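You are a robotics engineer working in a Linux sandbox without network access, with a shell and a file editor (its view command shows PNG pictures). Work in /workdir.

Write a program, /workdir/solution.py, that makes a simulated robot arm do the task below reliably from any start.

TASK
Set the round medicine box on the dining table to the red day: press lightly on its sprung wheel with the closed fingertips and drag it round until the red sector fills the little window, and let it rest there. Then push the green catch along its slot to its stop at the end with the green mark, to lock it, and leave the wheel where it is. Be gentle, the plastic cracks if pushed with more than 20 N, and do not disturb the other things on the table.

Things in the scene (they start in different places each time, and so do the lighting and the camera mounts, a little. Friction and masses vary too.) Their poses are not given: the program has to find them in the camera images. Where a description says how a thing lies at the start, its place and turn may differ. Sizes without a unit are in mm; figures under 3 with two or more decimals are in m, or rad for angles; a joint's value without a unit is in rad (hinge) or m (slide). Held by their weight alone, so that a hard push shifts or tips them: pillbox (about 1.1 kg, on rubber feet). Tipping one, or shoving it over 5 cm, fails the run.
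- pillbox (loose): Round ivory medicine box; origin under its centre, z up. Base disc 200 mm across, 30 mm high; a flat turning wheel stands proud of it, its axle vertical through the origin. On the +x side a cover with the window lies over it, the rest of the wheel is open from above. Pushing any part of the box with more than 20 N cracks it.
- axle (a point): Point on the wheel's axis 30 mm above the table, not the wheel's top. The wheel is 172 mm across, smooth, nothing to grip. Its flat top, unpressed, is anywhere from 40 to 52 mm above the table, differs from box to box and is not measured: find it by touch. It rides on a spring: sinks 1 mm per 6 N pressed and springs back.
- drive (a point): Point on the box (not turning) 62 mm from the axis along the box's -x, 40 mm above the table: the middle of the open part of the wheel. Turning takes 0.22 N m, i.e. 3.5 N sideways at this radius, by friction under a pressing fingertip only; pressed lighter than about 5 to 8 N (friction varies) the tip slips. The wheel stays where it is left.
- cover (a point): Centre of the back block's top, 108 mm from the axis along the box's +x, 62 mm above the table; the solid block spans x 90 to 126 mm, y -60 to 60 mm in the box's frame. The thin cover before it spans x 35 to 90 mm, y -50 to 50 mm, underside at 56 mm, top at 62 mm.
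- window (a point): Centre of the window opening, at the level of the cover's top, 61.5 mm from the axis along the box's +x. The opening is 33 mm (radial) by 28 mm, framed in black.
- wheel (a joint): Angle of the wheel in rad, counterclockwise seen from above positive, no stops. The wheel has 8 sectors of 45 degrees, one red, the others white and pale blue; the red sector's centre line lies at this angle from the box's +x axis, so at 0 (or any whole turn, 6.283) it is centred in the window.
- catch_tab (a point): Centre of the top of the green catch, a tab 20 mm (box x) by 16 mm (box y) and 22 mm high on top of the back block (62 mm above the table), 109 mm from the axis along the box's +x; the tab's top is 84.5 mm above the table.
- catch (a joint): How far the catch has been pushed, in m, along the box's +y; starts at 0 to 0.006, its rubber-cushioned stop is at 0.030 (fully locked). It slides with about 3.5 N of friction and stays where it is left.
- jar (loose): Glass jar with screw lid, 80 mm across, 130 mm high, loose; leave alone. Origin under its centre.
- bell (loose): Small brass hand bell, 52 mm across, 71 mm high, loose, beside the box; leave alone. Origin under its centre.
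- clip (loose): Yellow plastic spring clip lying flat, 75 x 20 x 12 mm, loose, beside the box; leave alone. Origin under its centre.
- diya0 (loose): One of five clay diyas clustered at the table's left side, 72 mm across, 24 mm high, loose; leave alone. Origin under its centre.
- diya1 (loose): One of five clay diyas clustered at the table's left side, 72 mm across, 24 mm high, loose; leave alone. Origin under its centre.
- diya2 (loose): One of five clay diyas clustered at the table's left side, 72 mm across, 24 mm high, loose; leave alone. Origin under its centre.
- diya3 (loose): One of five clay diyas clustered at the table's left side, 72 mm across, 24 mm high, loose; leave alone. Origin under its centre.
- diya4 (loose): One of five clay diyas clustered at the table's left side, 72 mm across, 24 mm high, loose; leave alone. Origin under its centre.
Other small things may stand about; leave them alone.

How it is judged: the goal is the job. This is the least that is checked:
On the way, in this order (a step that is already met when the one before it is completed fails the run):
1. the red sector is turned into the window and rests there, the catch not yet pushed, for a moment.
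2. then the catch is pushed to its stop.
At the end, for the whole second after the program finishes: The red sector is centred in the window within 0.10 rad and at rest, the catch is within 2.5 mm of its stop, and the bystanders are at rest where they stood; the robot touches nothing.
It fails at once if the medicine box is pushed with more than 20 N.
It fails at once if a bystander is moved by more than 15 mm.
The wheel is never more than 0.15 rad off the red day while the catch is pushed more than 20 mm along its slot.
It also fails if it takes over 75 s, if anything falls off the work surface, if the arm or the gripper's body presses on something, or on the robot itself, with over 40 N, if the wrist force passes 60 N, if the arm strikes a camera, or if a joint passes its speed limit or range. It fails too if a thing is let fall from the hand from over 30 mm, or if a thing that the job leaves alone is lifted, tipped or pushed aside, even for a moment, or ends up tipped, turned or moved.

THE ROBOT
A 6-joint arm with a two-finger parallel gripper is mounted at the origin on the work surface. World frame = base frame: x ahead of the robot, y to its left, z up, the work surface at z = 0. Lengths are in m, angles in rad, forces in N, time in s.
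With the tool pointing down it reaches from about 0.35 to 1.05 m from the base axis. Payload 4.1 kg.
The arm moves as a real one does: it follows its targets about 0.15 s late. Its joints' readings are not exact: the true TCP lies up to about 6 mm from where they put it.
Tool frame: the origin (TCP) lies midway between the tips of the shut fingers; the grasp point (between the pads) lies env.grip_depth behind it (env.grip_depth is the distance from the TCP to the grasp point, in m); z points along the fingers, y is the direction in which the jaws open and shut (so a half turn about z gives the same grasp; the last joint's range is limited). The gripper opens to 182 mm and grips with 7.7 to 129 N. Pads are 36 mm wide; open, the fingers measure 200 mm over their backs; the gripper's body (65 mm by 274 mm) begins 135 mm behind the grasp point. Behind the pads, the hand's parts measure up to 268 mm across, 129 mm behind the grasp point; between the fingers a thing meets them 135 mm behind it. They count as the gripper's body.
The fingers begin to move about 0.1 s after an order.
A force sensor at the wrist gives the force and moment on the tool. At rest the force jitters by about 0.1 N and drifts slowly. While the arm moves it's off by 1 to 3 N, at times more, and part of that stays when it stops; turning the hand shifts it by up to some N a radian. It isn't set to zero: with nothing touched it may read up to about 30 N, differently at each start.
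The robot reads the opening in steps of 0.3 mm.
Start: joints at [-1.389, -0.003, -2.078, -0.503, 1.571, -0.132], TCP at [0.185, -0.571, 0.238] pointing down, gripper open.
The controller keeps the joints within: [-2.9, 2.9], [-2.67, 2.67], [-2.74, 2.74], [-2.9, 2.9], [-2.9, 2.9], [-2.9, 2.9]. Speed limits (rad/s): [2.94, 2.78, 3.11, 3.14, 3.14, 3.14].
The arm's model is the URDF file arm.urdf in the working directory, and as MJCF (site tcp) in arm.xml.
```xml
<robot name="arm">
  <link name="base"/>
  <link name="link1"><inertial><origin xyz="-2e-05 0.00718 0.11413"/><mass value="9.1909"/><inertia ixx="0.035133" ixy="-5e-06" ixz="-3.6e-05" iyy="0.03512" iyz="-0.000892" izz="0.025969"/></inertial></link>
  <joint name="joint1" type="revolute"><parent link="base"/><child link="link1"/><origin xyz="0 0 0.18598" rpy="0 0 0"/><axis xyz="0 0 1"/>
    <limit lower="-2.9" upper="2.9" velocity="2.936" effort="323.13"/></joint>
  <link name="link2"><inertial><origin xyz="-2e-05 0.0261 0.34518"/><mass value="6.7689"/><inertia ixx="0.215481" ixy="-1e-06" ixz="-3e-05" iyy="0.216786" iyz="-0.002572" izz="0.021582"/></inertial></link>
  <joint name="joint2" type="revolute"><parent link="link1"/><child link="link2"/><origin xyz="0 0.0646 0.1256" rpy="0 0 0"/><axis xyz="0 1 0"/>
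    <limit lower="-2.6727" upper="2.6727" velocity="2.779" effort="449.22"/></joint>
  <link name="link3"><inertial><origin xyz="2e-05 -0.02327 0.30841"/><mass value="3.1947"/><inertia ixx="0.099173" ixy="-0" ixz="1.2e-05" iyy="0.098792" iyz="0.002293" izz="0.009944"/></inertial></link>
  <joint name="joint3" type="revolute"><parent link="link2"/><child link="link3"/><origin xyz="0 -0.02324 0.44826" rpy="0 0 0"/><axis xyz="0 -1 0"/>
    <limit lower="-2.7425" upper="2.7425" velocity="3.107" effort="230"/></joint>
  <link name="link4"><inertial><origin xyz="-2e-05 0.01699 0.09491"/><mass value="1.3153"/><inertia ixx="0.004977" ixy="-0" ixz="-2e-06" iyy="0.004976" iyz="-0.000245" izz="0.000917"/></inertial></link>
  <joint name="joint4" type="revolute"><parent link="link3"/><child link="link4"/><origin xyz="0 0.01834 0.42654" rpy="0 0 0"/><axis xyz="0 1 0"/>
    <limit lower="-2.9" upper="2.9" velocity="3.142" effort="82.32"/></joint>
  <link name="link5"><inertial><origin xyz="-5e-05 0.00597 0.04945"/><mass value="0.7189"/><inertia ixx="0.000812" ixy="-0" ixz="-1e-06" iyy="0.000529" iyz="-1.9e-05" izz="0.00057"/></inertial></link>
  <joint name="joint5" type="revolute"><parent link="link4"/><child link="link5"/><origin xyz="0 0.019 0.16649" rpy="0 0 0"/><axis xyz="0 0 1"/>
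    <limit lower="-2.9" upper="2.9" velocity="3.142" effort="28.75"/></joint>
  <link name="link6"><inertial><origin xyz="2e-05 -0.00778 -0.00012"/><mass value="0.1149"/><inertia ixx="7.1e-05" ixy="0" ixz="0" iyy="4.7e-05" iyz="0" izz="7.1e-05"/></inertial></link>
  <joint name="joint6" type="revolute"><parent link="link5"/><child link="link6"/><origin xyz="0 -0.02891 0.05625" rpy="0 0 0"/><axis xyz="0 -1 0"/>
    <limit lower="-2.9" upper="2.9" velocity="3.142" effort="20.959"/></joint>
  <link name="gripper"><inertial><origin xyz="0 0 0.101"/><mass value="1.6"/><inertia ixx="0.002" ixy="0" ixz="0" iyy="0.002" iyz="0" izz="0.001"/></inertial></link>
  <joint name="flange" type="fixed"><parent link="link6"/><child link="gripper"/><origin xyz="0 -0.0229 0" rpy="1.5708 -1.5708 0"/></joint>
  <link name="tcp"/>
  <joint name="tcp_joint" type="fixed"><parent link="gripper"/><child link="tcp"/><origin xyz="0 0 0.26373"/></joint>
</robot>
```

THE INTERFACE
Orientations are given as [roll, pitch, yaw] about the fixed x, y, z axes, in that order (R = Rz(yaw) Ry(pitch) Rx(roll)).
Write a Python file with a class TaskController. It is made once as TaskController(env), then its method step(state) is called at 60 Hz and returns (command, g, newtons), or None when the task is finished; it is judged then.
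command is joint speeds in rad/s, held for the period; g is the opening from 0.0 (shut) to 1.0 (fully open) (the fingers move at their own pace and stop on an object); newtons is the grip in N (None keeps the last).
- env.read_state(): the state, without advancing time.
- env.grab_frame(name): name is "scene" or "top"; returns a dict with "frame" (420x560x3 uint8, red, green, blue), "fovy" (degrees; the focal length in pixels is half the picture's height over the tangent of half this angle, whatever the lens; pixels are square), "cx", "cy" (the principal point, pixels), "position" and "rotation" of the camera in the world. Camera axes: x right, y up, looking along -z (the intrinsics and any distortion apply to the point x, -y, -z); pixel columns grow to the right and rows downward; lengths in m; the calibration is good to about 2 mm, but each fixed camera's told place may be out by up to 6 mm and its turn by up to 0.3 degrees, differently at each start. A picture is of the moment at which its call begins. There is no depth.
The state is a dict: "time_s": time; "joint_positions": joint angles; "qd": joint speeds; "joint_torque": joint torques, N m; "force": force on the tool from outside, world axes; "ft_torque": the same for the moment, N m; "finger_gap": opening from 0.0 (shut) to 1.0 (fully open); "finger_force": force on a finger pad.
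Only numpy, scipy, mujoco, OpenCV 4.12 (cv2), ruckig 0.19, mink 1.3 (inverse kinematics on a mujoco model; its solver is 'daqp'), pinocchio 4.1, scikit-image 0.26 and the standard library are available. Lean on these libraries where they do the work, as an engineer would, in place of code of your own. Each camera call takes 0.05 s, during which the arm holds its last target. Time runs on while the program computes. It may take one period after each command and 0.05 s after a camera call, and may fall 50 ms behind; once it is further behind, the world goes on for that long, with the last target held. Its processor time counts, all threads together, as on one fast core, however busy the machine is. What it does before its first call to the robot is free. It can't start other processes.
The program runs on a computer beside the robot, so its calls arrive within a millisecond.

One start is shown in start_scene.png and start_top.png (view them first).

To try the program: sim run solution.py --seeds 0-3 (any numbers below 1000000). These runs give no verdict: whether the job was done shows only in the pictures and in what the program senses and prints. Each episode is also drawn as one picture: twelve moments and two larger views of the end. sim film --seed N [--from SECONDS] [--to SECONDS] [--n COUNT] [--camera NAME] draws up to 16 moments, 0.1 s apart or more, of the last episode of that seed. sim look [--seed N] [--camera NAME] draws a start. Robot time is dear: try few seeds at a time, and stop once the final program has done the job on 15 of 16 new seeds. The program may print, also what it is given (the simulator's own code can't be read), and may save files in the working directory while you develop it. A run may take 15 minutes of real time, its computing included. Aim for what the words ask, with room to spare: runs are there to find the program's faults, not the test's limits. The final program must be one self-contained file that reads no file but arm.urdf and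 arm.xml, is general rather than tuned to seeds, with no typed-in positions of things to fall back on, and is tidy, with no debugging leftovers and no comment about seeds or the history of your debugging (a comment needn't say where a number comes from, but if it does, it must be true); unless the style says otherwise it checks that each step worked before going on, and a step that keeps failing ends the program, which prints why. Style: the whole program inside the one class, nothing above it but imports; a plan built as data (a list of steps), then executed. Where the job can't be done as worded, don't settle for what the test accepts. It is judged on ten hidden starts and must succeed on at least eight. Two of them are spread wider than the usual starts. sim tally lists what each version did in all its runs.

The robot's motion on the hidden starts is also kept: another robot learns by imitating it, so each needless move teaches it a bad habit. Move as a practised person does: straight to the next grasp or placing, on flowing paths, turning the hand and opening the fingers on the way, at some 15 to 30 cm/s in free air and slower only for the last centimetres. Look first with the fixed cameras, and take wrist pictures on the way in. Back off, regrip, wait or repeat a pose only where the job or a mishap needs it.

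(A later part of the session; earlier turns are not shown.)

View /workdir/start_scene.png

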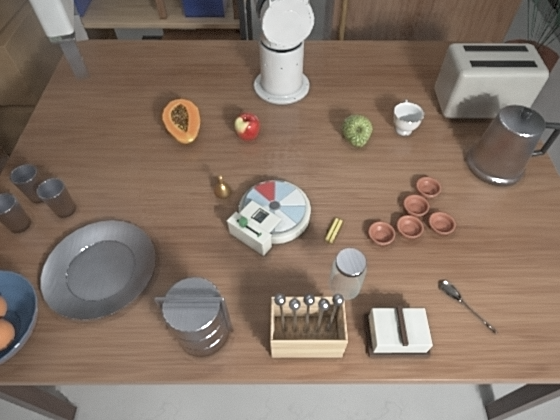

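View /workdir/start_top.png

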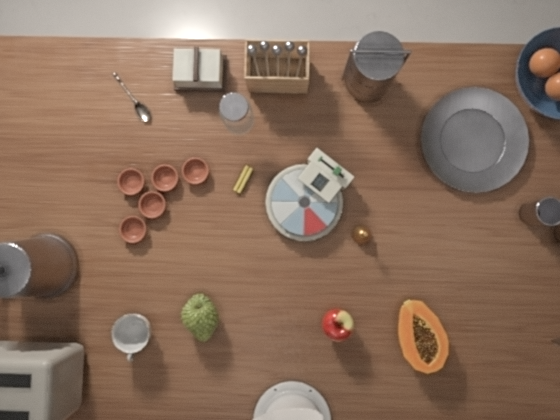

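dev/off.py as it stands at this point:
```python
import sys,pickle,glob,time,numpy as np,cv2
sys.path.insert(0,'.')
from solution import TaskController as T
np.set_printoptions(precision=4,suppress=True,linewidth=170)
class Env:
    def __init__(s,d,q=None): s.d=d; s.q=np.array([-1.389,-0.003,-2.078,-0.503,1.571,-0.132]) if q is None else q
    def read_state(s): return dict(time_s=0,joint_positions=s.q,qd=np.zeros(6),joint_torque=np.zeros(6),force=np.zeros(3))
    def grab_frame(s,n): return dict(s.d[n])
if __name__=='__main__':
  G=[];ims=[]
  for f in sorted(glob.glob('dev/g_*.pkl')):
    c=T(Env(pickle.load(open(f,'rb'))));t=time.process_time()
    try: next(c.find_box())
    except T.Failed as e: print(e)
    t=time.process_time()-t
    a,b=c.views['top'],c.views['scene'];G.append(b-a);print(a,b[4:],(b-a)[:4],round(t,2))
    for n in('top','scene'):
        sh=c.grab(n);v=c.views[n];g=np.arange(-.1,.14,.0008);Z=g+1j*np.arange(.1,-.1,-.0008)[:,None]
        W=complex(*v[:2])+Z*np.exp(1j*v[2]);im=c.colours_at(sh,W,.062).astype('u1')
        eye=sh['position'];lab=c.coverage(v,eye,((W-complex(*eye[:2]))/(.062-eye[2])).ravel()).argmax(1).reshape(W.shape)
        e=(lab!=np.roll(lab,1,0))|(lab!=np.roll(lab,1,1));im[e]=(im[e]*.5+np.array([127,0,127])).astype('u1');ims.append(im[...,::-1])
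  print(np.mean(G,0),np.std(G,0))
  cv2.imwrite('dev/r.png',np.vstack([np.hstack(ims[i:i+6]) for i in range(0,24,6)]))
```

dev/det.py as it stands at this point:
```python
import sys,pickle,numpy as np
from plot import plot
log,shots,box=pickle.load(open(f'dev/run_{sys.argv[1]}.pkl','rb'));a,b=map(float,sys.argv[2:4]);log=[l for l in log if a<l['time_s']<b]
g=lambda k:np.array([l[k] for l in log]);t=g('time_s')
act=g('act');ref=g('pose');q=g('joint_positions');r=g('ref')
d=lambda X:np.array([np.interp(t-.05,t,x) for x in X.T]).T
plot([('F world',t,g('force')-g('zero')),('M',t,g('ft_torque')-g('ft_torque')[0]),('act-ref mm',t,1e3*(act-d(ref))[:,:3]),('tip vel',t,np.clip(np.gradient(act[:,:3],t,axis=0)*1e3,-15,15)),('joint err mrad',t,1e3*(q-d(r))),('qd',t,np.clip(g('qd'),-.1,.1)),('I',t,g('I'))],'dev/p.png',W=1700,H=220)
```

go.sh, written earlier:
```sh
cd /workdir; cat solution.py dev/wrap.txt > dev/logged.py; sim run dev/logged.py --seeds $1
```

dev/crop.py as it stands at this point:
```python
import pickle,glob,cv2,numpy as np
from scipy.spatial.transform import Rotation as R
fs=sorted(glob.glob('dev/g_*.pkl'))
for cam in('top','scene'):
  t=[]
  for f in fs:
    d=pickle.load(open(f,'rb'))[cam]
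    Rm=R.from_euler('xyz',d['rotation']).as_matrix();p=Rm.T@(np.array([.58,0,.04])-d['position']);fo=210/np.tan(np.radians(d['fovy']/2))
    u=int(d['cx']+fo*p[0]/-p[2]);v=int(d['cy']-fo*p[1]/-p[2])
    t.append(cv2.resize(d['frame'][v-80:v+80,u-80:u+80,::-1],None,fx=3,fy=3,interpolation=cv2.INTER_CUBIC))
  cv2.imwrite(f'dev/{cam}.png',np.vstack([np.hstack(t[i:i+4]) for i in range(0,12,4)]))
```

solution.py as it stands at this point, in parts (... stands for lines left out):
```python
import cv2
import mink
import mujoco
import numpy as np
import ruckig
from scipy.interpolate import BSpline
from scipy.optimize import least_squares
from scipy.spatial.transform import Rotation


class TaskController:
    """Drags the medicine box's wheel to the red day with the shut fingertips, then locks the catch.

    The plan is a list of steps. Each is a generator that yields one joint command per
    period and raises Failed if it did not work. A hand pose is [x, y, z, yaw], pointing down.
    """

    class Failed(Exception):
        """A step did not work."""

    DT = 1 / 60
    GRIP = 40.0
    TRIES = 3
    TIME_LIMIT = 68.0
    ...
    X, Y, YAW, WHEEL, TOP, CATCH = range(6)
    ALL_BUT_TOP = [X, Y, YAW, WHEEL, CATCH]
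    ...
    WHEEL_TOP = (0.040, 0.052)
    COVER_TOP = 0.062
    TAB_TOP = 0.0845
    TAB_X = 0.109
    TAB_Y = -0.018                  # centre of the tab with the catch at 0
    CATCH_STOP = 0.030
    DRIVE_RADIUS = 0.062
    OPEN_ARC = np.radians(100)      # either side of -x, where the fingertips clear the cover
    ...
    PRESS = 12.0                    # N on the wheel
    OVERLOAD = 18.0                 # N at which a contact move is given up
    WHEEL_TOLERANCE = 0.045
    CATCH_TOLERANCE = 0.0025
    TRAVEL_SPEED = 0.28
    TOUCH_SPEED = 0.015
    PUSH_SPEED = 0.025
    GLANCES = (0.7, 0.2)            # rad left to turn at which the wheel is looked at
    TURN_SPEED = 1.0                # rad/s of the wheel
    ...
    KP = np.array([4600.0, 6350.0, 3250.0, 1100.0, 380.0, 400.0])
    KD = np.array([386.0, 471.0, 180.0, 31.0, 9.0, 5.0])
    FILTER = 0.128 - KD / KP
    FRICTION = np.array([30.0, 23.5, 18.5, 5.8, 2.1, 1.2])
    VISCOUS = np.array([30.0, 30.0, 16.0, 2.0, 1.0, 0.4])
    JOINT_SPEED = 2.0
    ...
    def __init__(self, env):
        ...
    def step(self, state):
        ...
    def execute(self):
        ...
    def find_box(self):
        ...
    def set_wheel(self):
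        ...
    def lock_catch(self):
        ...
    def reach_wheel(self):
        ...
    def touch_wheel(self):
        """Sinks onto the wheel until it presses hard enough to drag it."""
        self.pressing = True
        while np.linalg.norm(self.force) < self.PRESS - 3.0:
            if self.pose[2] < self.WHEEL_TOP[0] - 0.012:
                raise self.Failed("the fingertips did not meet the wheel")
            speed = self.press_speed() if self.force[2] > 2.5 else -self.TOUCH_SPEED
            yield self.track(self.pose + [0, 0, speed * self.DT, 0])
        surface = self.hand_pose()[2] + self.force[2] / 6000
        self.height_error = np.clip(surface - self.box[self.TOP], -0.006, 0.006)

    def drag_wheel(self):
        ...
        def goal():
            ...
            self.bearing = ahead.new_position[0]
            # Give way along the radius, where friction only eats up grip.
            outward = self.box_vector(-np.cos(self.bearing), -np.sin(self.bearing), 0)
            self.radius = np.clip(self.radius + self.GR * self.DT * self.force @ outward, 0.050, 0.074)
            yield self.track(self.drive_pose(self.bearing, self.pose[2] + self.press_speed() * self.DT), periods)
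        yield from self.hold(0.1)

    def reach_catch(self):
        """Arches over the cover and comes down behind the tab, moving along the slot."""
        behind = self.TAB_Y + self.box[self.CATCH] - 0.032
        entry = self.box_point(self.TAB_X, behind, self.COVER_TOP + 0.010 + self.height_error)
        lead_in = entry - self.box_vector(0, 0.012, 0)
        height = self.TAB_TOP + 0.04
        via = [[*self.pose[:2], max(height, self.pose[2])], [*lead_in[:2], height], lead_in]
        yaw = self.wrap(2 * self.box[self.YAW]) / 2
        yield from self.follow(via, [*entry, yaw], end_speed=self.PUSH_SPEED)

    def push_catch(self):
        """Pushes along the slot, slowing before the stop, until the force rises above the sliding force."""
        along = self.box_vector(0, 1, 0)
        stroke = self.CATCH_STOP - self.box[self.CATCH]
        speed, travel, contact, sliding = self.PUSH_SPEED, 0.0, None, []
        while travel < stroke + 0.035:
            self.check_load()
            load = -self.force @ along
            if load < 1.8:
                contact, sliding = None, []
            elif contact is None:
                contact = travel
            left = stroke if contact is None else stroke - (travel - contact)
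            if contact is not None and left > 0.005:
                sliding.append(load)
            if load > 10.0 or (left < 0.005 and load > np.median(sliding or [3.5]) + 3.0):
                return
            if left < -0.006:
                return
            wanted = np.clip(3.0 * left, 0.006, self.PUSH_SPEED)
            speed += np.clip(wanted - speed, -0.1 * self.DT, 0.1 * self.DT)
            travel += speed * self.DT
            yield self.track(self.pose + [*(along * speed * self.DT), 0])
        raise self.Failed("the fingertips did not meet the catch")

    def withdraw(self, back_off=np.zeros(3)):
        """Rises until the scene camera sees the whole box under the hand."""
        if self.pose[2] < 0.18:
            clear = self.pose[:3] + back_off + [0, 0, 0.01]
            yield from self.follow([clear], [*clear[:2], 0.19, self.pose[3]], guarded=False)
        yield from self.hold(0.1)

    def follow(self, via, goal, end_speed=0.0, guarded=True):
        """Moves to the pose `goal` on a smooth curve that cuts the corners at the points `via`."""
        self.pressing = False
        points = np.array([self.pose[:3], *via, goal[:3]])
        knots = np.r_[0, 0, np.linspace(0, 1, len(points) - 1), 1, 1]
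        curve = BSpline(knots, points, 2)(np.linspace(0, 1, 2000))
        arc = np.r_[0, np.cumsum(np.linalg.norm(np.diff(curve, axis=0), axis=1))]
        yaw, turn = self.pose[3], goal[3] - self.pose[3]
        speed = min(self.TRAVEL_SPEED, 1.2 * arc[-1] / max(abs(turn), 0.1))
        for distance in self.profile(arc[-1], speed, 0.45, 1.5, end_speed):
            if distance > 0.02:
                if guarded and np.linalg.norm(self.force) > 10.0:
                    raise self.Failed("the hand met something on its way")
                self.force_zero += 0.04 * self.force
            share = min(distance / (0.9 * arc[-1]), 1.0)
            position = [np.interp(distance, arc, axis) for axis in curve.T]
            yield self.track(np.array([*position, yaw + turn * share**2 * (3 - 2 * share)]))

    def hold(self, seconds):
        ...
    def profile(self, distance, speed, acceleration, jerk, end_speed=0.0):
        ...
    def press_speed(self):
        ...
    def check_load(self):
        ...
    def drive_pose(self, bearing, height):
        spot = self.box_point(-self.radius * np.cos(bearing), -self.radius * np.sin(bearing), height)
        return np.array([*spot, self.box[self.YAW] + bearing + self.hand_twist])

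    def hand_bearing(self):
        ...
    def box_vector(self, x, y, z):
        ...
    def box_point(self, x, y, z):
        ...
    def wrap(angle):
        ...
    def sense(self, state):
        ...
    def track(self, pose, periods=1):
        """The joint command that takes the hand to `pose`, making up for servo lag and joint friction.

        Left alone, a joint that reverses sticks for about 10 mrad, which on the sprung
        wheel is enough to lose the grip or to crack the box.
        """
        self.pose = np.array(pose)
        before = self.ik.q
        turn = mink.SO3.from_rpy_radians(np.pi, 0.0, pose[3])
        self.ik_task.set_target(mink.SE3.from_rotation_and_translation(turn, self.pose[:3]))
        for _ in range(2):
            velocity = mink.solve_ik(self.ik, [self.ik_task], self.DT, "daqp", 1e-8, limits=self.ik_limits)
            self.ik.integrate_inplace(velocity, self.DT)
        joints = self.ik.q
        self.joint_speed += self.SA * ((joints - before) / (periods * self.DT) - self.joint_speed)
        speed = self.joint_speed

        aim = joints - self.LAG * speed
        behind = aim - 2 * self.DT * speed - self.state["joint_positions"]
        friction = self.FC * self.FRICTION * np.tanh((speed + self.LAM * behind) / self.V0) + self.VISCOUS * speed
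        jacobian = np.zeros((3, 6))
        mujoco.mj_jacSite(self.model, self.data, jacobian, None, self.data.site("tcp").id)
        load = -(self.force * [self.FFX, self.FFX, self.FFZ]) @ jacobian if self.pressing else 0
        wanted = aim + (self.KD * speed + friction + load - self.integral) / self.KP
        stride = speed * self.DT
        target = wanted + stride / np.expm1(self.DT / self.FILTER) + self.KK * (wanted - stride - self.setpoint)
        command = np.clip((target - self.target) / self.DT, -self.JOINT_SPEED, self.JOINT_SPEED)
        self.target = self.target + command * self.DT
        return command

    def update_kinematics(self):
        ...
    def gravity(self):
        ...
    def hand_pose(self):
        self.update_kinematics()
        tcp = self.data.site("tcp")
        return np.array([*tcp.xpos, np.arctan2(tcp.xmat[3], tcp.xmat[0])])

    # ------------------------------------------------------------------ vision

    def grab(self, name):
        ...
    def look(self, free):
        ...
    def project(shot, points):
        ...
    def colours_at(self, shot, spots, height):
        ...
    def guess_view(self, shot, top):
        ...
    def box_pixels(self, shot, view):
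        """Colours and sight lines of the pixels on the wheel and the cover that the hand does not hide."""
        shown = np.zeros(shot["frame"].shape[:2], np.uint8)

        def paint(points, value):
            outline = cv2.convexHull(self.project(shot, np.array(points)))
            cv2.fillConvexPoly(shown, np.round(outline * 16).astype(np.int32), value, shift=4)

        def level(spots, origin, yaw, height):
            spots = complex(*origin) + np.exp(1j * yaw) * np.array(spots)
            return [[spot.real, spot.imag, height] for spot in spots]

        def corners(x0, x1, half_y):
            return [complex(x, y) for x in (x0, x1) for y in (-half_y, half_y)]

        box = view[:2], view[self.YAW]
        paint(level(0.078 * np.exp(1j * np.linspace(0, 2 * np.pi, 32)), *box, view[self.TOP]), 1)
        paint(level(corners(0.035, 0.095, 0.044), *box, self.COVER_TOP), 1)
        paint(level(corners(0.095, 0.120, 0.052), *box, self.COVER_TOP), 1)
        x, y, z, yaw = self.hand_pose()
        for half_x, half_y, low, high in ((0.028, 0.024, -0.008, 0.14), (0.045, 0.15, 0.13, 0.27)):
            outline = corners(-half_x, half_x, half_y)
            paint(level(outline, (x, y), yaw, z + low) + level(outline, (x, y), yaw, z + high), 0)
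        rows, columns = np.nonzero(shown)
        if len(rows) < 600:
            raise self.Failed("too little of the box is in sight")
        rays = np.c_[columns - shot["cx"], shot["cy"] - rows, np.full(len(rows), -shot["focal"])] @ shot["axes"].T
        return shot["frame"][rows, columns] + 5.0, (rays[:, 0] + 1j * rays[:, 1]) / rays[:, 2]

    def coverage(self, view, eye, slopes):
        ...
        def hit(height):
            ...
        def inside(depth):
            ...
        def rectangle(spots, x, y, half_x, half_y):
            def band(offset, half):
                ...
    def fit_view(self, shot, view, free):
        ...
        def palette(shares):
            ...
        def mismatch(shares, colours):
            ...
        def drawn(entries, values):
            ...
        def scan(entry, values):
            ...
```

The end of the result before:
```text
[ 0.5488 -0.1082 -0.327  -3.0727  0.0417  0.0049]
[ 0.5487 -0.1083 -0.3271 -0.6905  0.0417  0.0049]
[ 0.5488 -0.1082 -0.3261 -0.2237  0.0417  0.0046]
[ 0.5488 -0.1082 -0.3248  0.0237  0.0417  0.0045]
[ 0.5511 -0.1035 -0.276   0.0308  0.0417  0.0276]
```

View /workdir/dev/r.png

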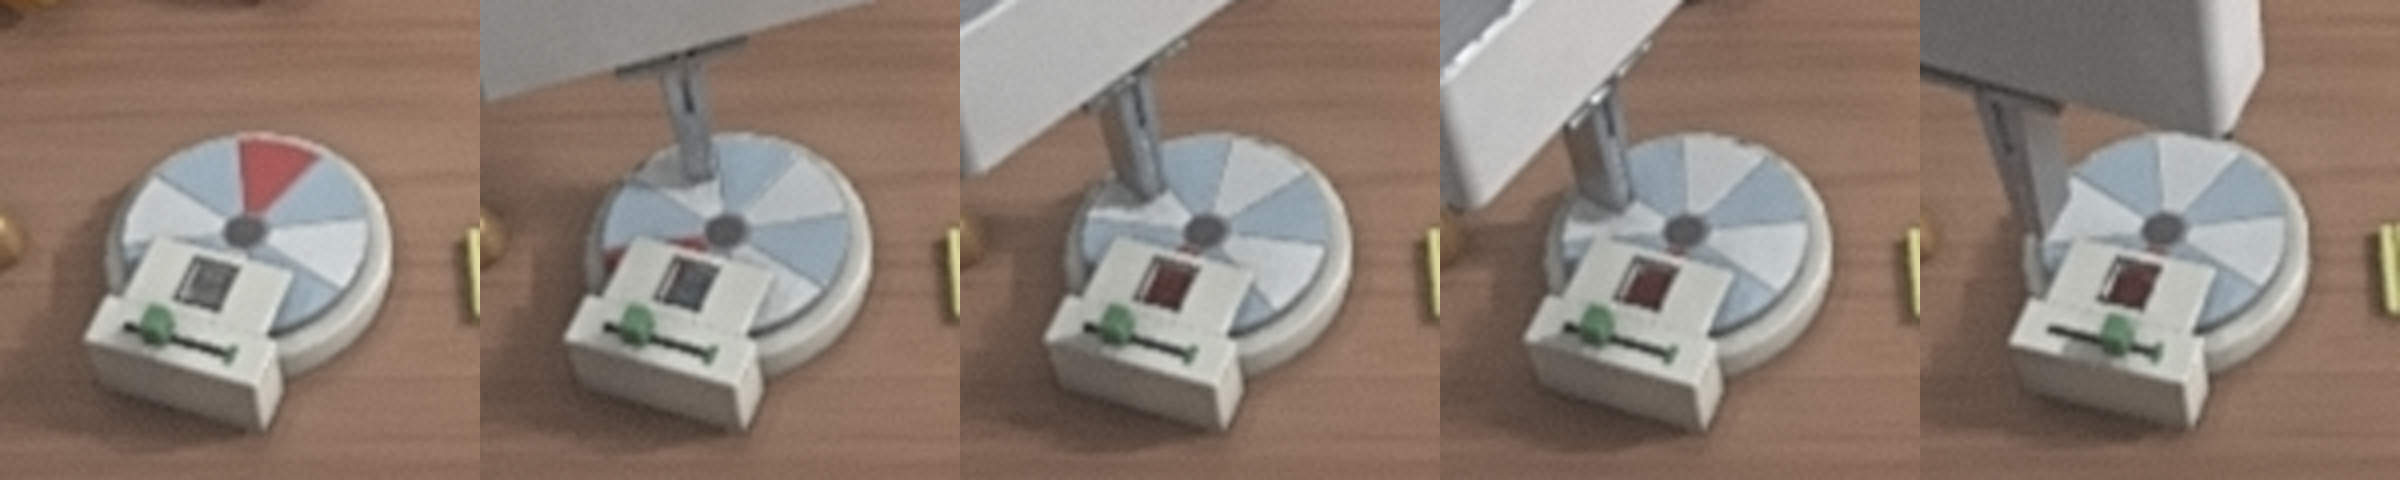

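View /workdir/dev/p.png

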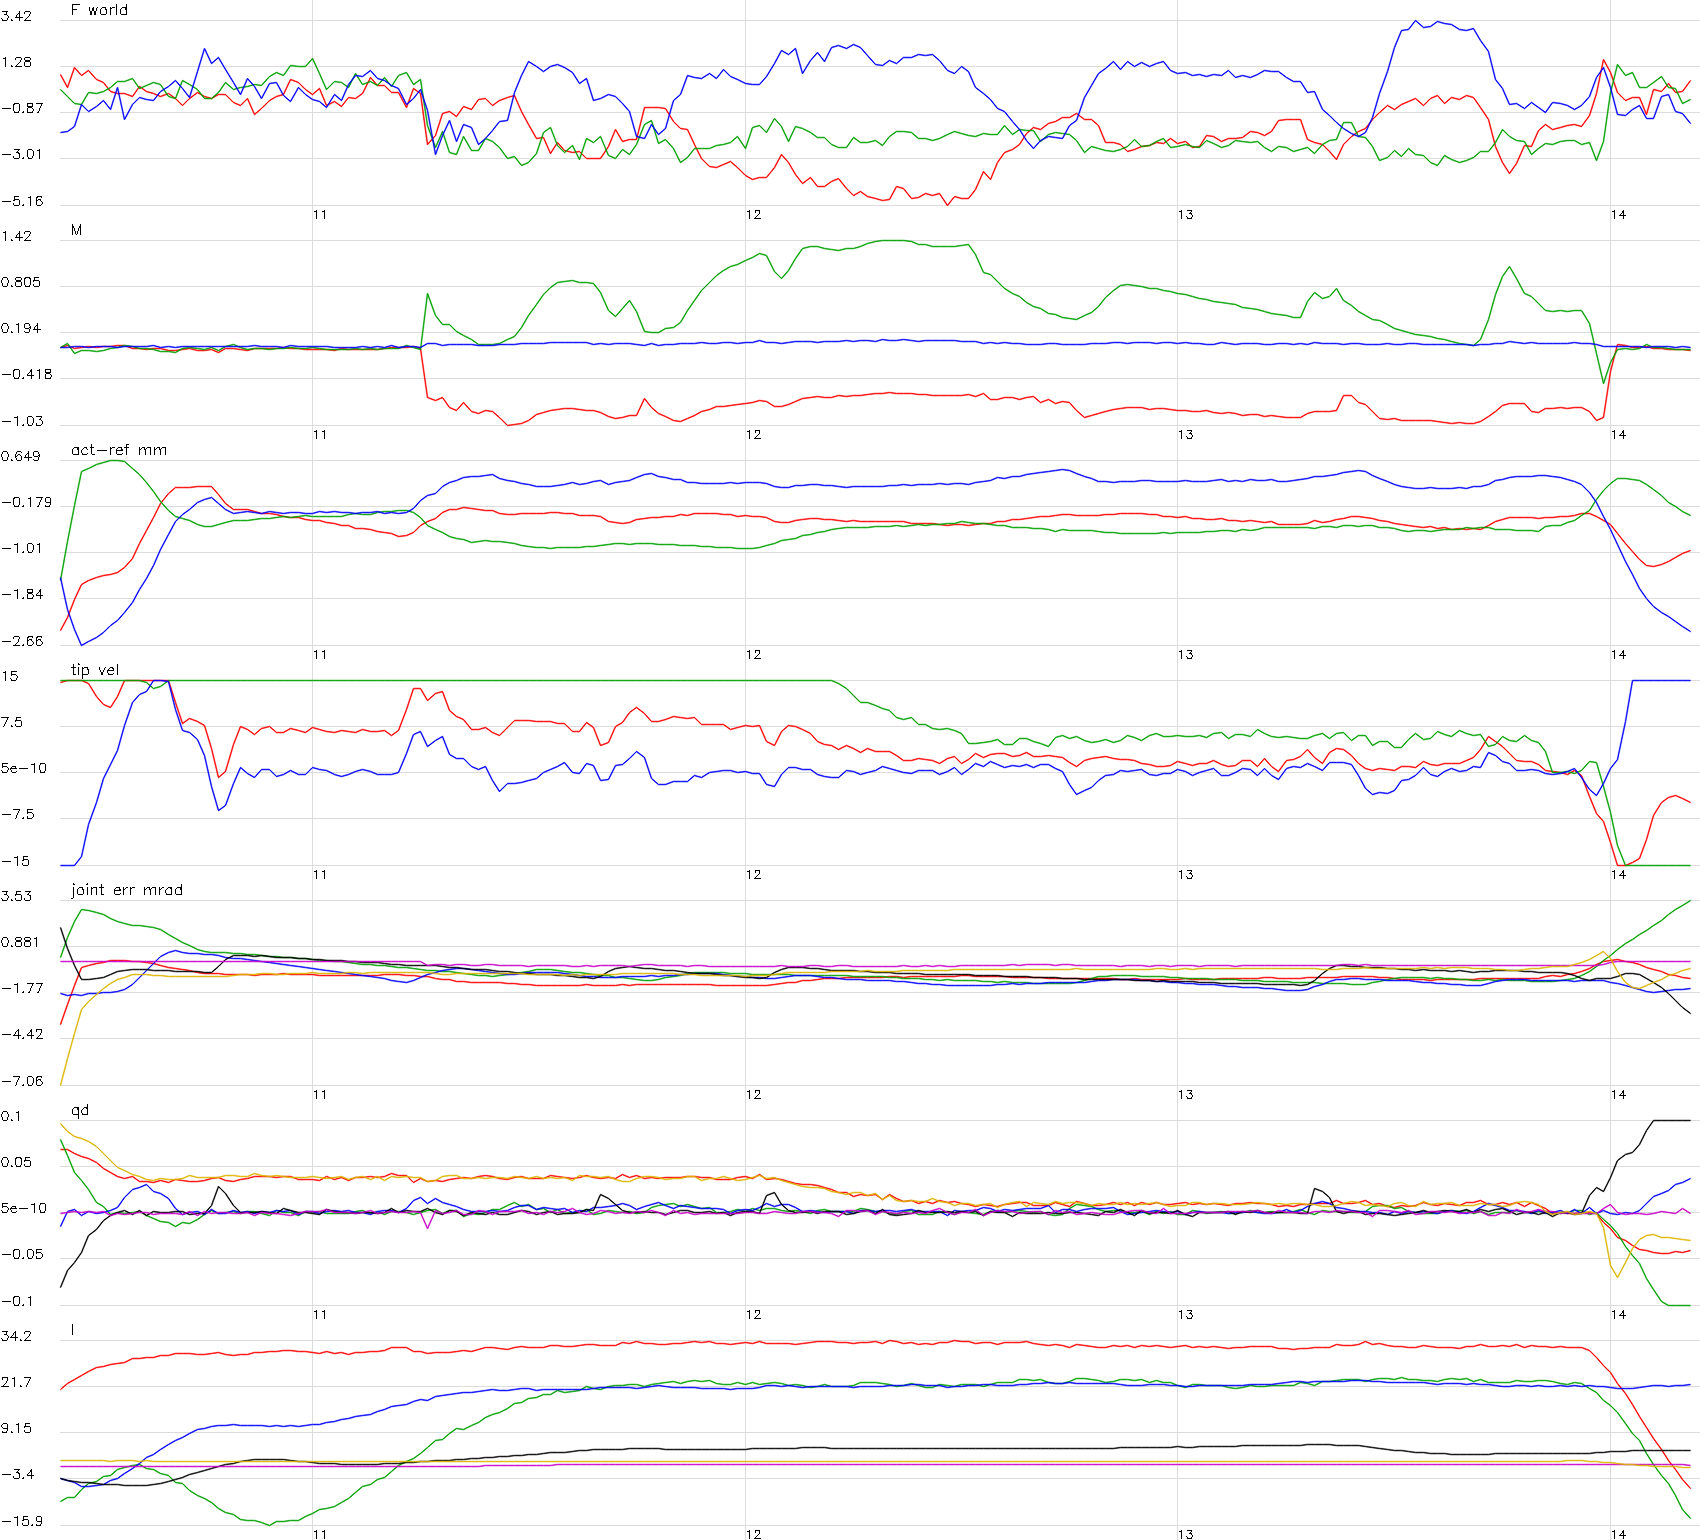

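```bash
cd /workdir; cat > dev/hs.py <<'E'
from off import *
fs=sorted(glob.glob('dev/g_*.pkl'));rows=[]
c=T(Env(pickle.load(open(fs[0],'rb'))));a,b=c.grab('top'),c.grab('scene')
W=np.arange(.98,.68,-.001)[:,None]+1j*np.arange(.3,-.32,-.001)
for z in (.10,.13,.16,.19):
    A,B=c.colours_at(a,W,z),c.colours_at(b,W,z);r=np.hstack([A,B,np.dstack([A.mean(2),B.mean(2),B.mean(2)])]).astype('u1')[...,::-1].copy();cv2.putText(r,str(z),(5,20),0,.7,(0,255,255),2);rows.append(r)
cv2.imwrite('dev/r.png',np.vstack(rows))
cv2.imwrite('dev/s.png',np.vstack([np.hstack([pickle.load(open(f,'rb'))['top']['frame'][:300,60:520,::-1] for f in fs[i:i+4]]) for i in (0,4,8)]))
E
python3 dev/hs.py
```

View /workdir/dev/r.png

View /workdir/dev/s.png

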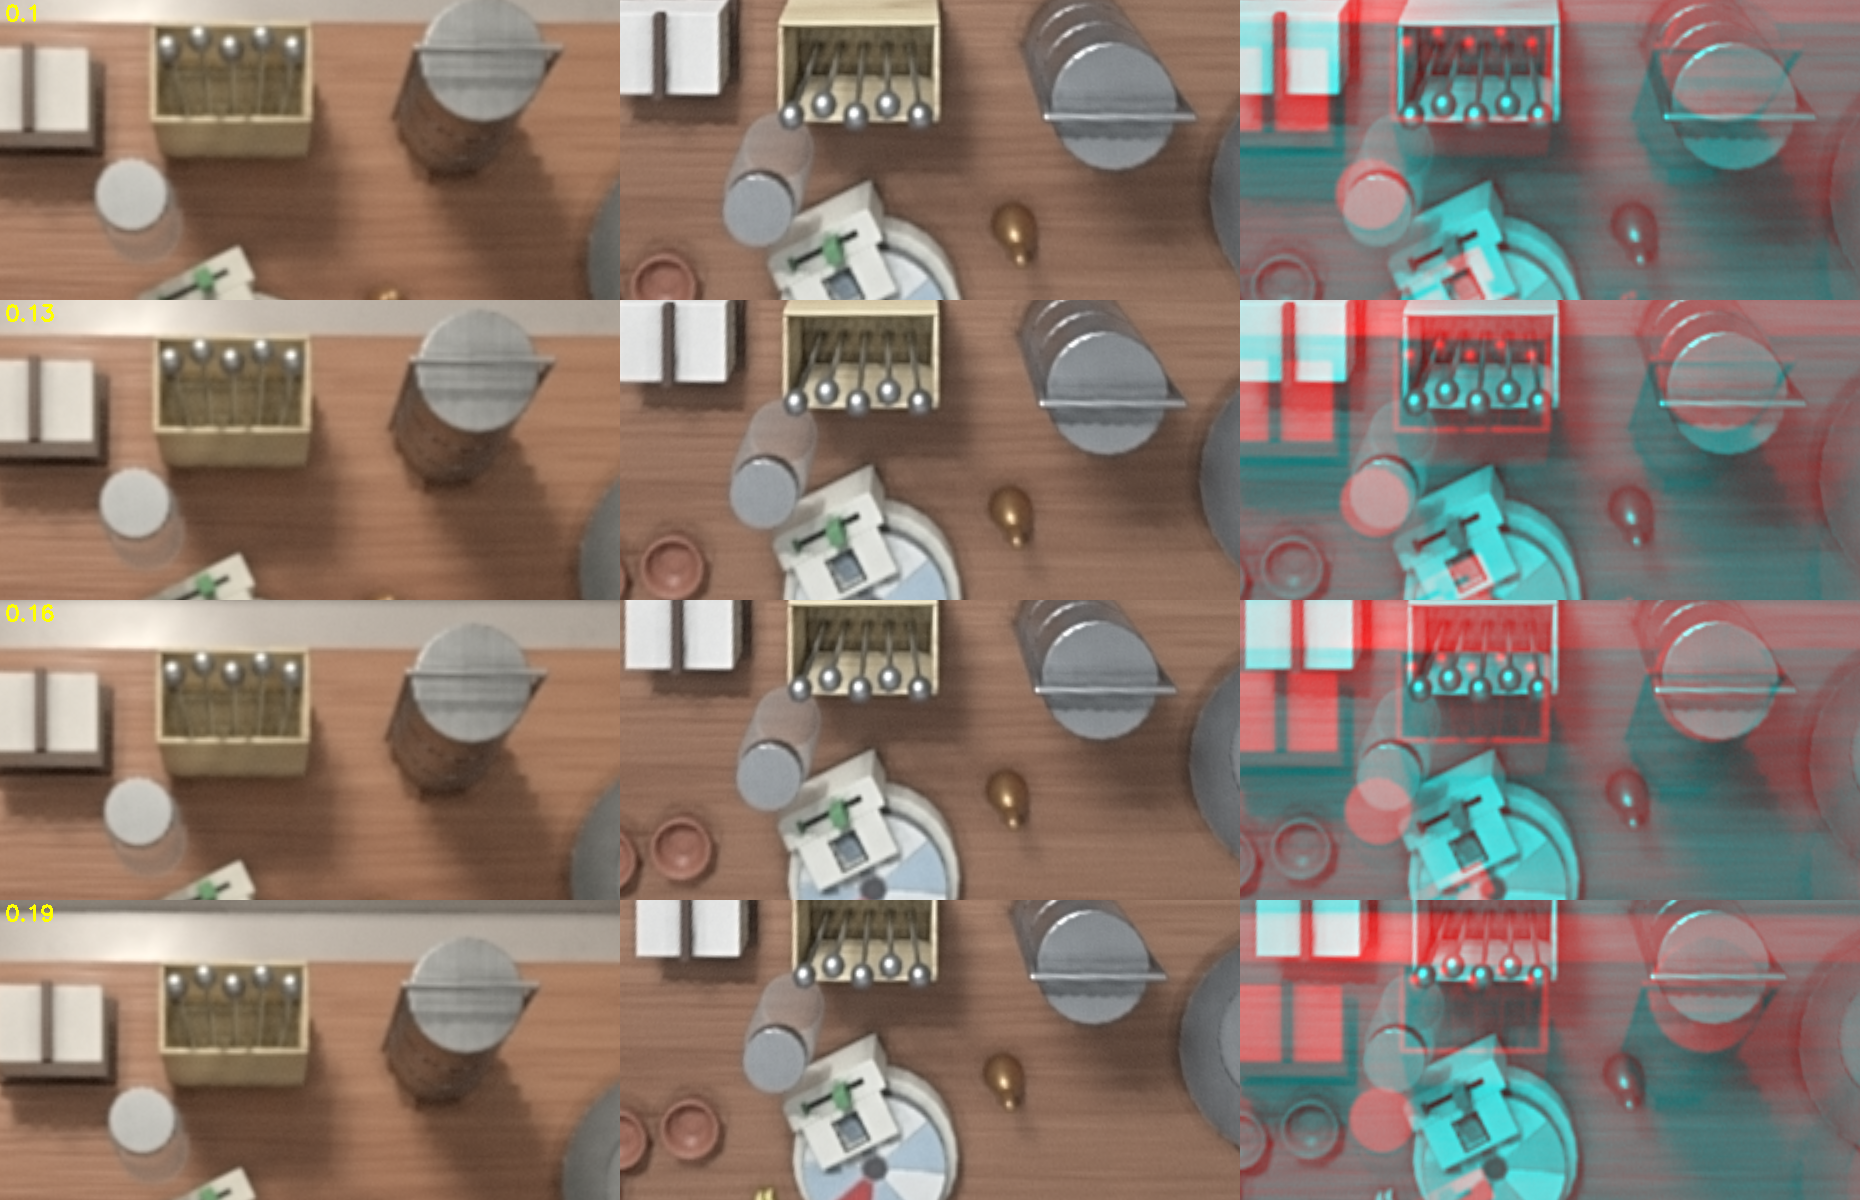

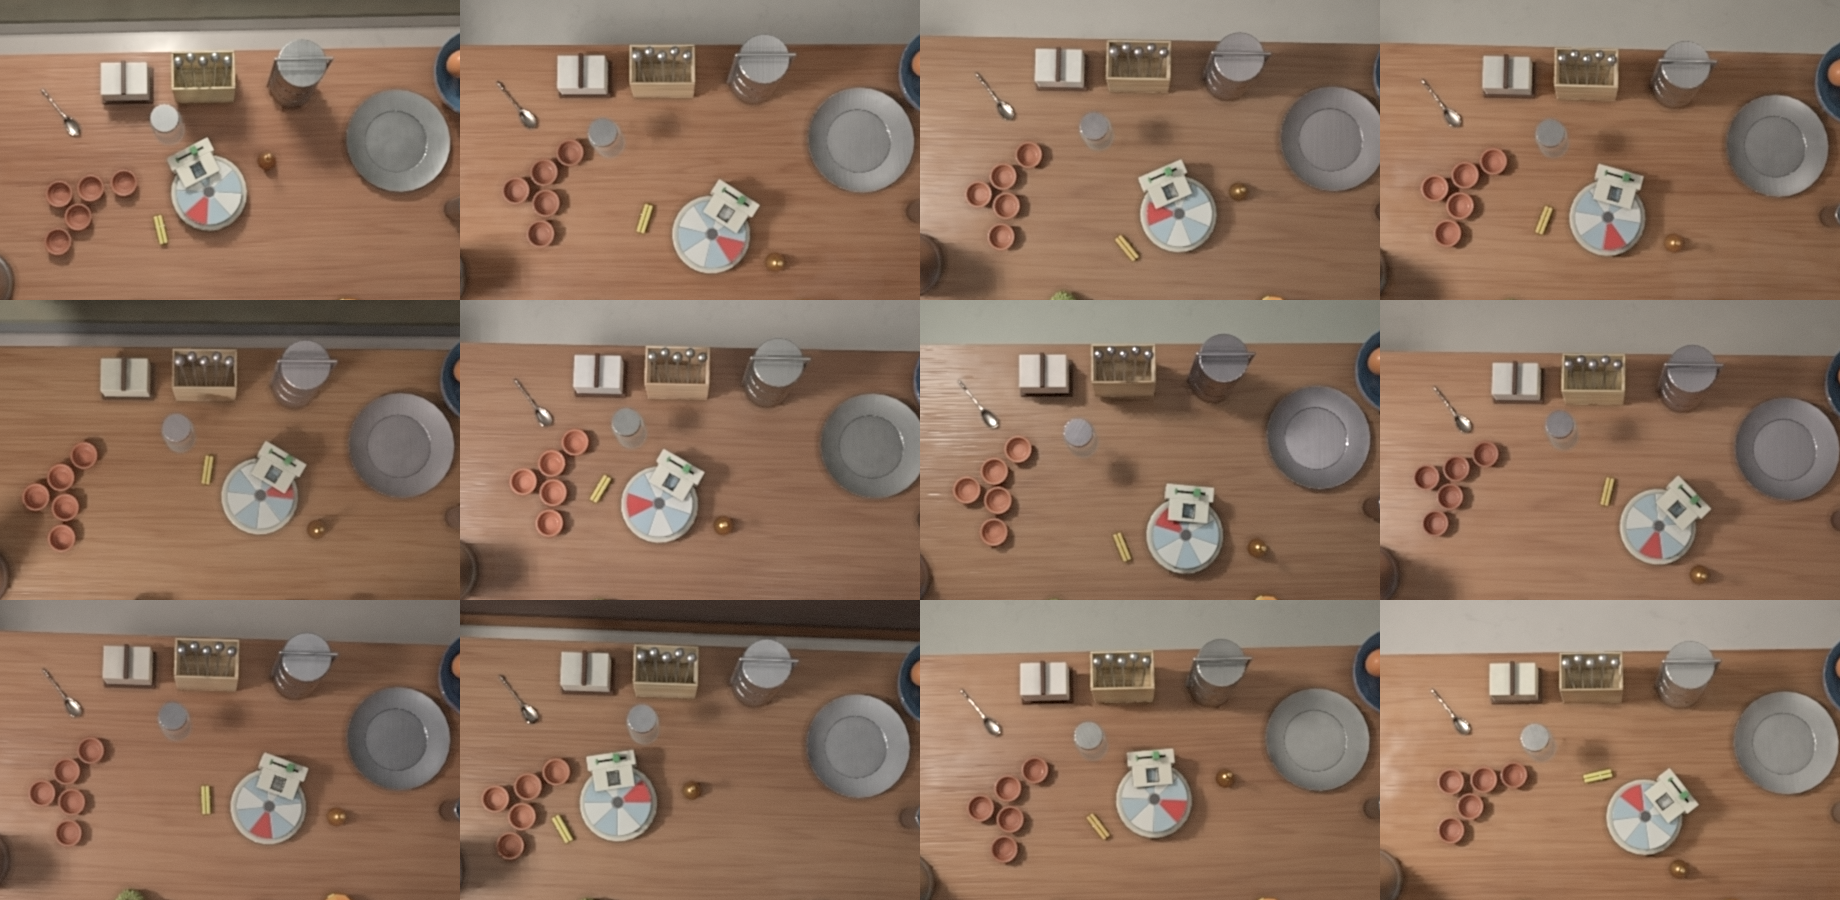

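```bash
cd /workdir; python3 - <<'E'
s=open('solution.py').read()
def rep(a,b):
    global s
    assert a in s,a
    s=s.replace(a,b)
def cut(a,b,new):
    global s
    i=s.index(a);j=s.index(b,i);s=s[:i]+new+s[j:]
rep("A hand pose is [x, y, z, yaw], pointing down.","A hand pose is [x, y, z, yaw, lean],\n    pointing down when the lean (a turn about the tool's x axis) is 0.")
rep("[0, 0, speed * self.DT, 0]","[0, 0, speed * self.DT, 0, 0]")
rep("self.bearing + self.hand_twist","self.bearing + self.hand_twist") if 0 else 0
rep("bearing + self.hand_twist])","bearing + self.hand_twist, 0.0])")
rep("from_rpy_radians(np.pi, 0.0, pose[3])","from_rpy_radians(np.pi + pose[4], 0.0, pose[3])")
rep("np.arctan2(tcp.xmat[3], tcp.xmat[0])])","np.arctan2(tcp.xmat[3], tcp.xmat[0]), np.arcsin(-tcp.xmat[7])])")
rep("0.19, self.pose[3]]","0.19, *self.pose[3:]]")
rep("yaw, turn = self.pose[3], goal[3] - self.pose[3]","angles, turn = self.pose[3:], goal[3:] - self.pose[3:]")
rep("max(abs(turn), 0.1)","max(*abs(turn), 0.1)")
rep("np.array([*position, yaw + turn * share**2 * (3 - 2 * share)])","[*position, *(angles + turn * share**2 * (3 - 2 * share))]")
rep("    GLANCES =","    LEAN = np.radians(15)           # of the fingers over the tab\n    GLANCES =")
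cut("    def reach_catch","    def withdraw",'''    def reach_catch(self):
        """Arches over the cover and comes down behind the tab, leaning over it and moving along the slot."""
        behind = self.TAB_Y + self.box[self.CATCH] - 0.033
        entry = self.box_point(self.TAB_X, behind, self.TAB_TOP - 0.008 + self.height_error)
        lead_in = entry - self.box_vector(0, 0.012, 0)
        height = self.TAB_TOP + 0.04
        via = [[*self.pose[:2], max(height, self.pose[2])], [*lead_in[:2], height], lead_in]
        yaw = self.wrap(2 * self.box[self.YAW]) / 2
        lean = -self.LEAN * np.cos(yaw - self.box[self.YAW])
        yield from self.follow(via, [*entry, yaw, lean], end_speed=self.PUSH_SPEED)

    def push_catch(self):
        """Pushes the tab along its slot, slowing before the stop, until the stop is felt.

        A level push can slide the box before it slides the catch. So the leaning fingers
        also sink along the tab's edge, which presses the box on to its feet.
        """
        along = self.box_vector(0, 1, 0)
        stroke = self.CATCH_STOP - self.box[self.CATCH]
        speed, travel, pushed, sliding = self.PUSH_SPEED, 0.0, 0.0, []
        while pushed < stroke + 0.002:
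            self.check_load()
            if travel - pushed > 0.035:
                raise self.Failed("the fingertips did not meet the catch")
            load = -self.force @ along
            touching = load > 1.8 or pushed > 0.005
            if touching and pushed < stroke - 0.004:
                sliding.append(load)
            elif touching and load > np.median(sliding or [3.5]) + 2.5:
                return
            if load > 9.0:
                return
            wanted = np.clip(4.0 * (stroke - pushed), 0.008, self.PUSH_SPEED)
            speed += np.clip(wanted - speed, -0.1 * self.DT, 0.1 * self.DT)
            advance = speed * self.DT
            travel += advance
            pushed = pushed + advance if touching else 0.0
            sink = 0.2 * advance if touching and self.force[2] < 7.0 else 0.0
            yield self.track(self.pose + [*(along[:2] * advance), -sink, 0, 0])

''')
cut("        x, y, z, yaw = self.hand_pose()","        rows, columns",'''        tcp = self.data.site("tcp")
        for half_x, half_y, depths in ((0.028, 0.024, (0.008, -0.14)), (0.045, 0.15, (-0.13, -0.27))):
            block = [[spot.real, spot.imag, z] for spot in corners(-half_x, half_x, half_y) for z in depths]
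            paint(tcp.xpos + block @ tcp.xmat.reshape(3, 3).T, 0)
''')
open('solution.py','w').write(s)
E
bash dev/go.sh 10;  python3 dev/det.py 1511 10.3 13.5
```

View /workdir/dev/p.png

```text
seed 10: ran (15.5 s, 0.15 s of it while the program computed)
  peaks (forces smoothed over 0.04 s; joint_speed as a share of its limit): {'wrist_N': 15.56, 'joint_speed': 0.64}
  printed:
    tag 1511
      t=0.00 view [ 0.5488 -0.1082 -0.327  -3.0727  0.0417  0.0049] cpu 0.06
      t=0.00 view [ 0.5458 -0.1133 -0.3278 -3.08    0.0417  0.003 ] cpu 0.05
      t=7.33 view [ 0.5488 -0.1082 -0.327  -0.692   0.0417  0.0049] cpu 0.02
      t=7.80 view [ 0.5488 -0.1082 -0.327  -0.2082  0.0417  0.0049] cpu 0.02
      t=8.70 view [ 0.5488 -0.1082 -0.327   0.0237  0.0417  0.0049] cpu 0.02
      t=14.10 view [ 0.5492 -0.1072 -0.3148  0.0536  0.0417  0.0298] cpu 0.04
    done: wheel +0.054 rad from red, catch at 29.8 mm
      drag Fz 7.3..12.7 herr -0.0017 Fend [ 0.2  0.1 -0.4]
seed 10 drawn, picture: /workdir/pics/film_18_10.png
1 run
```

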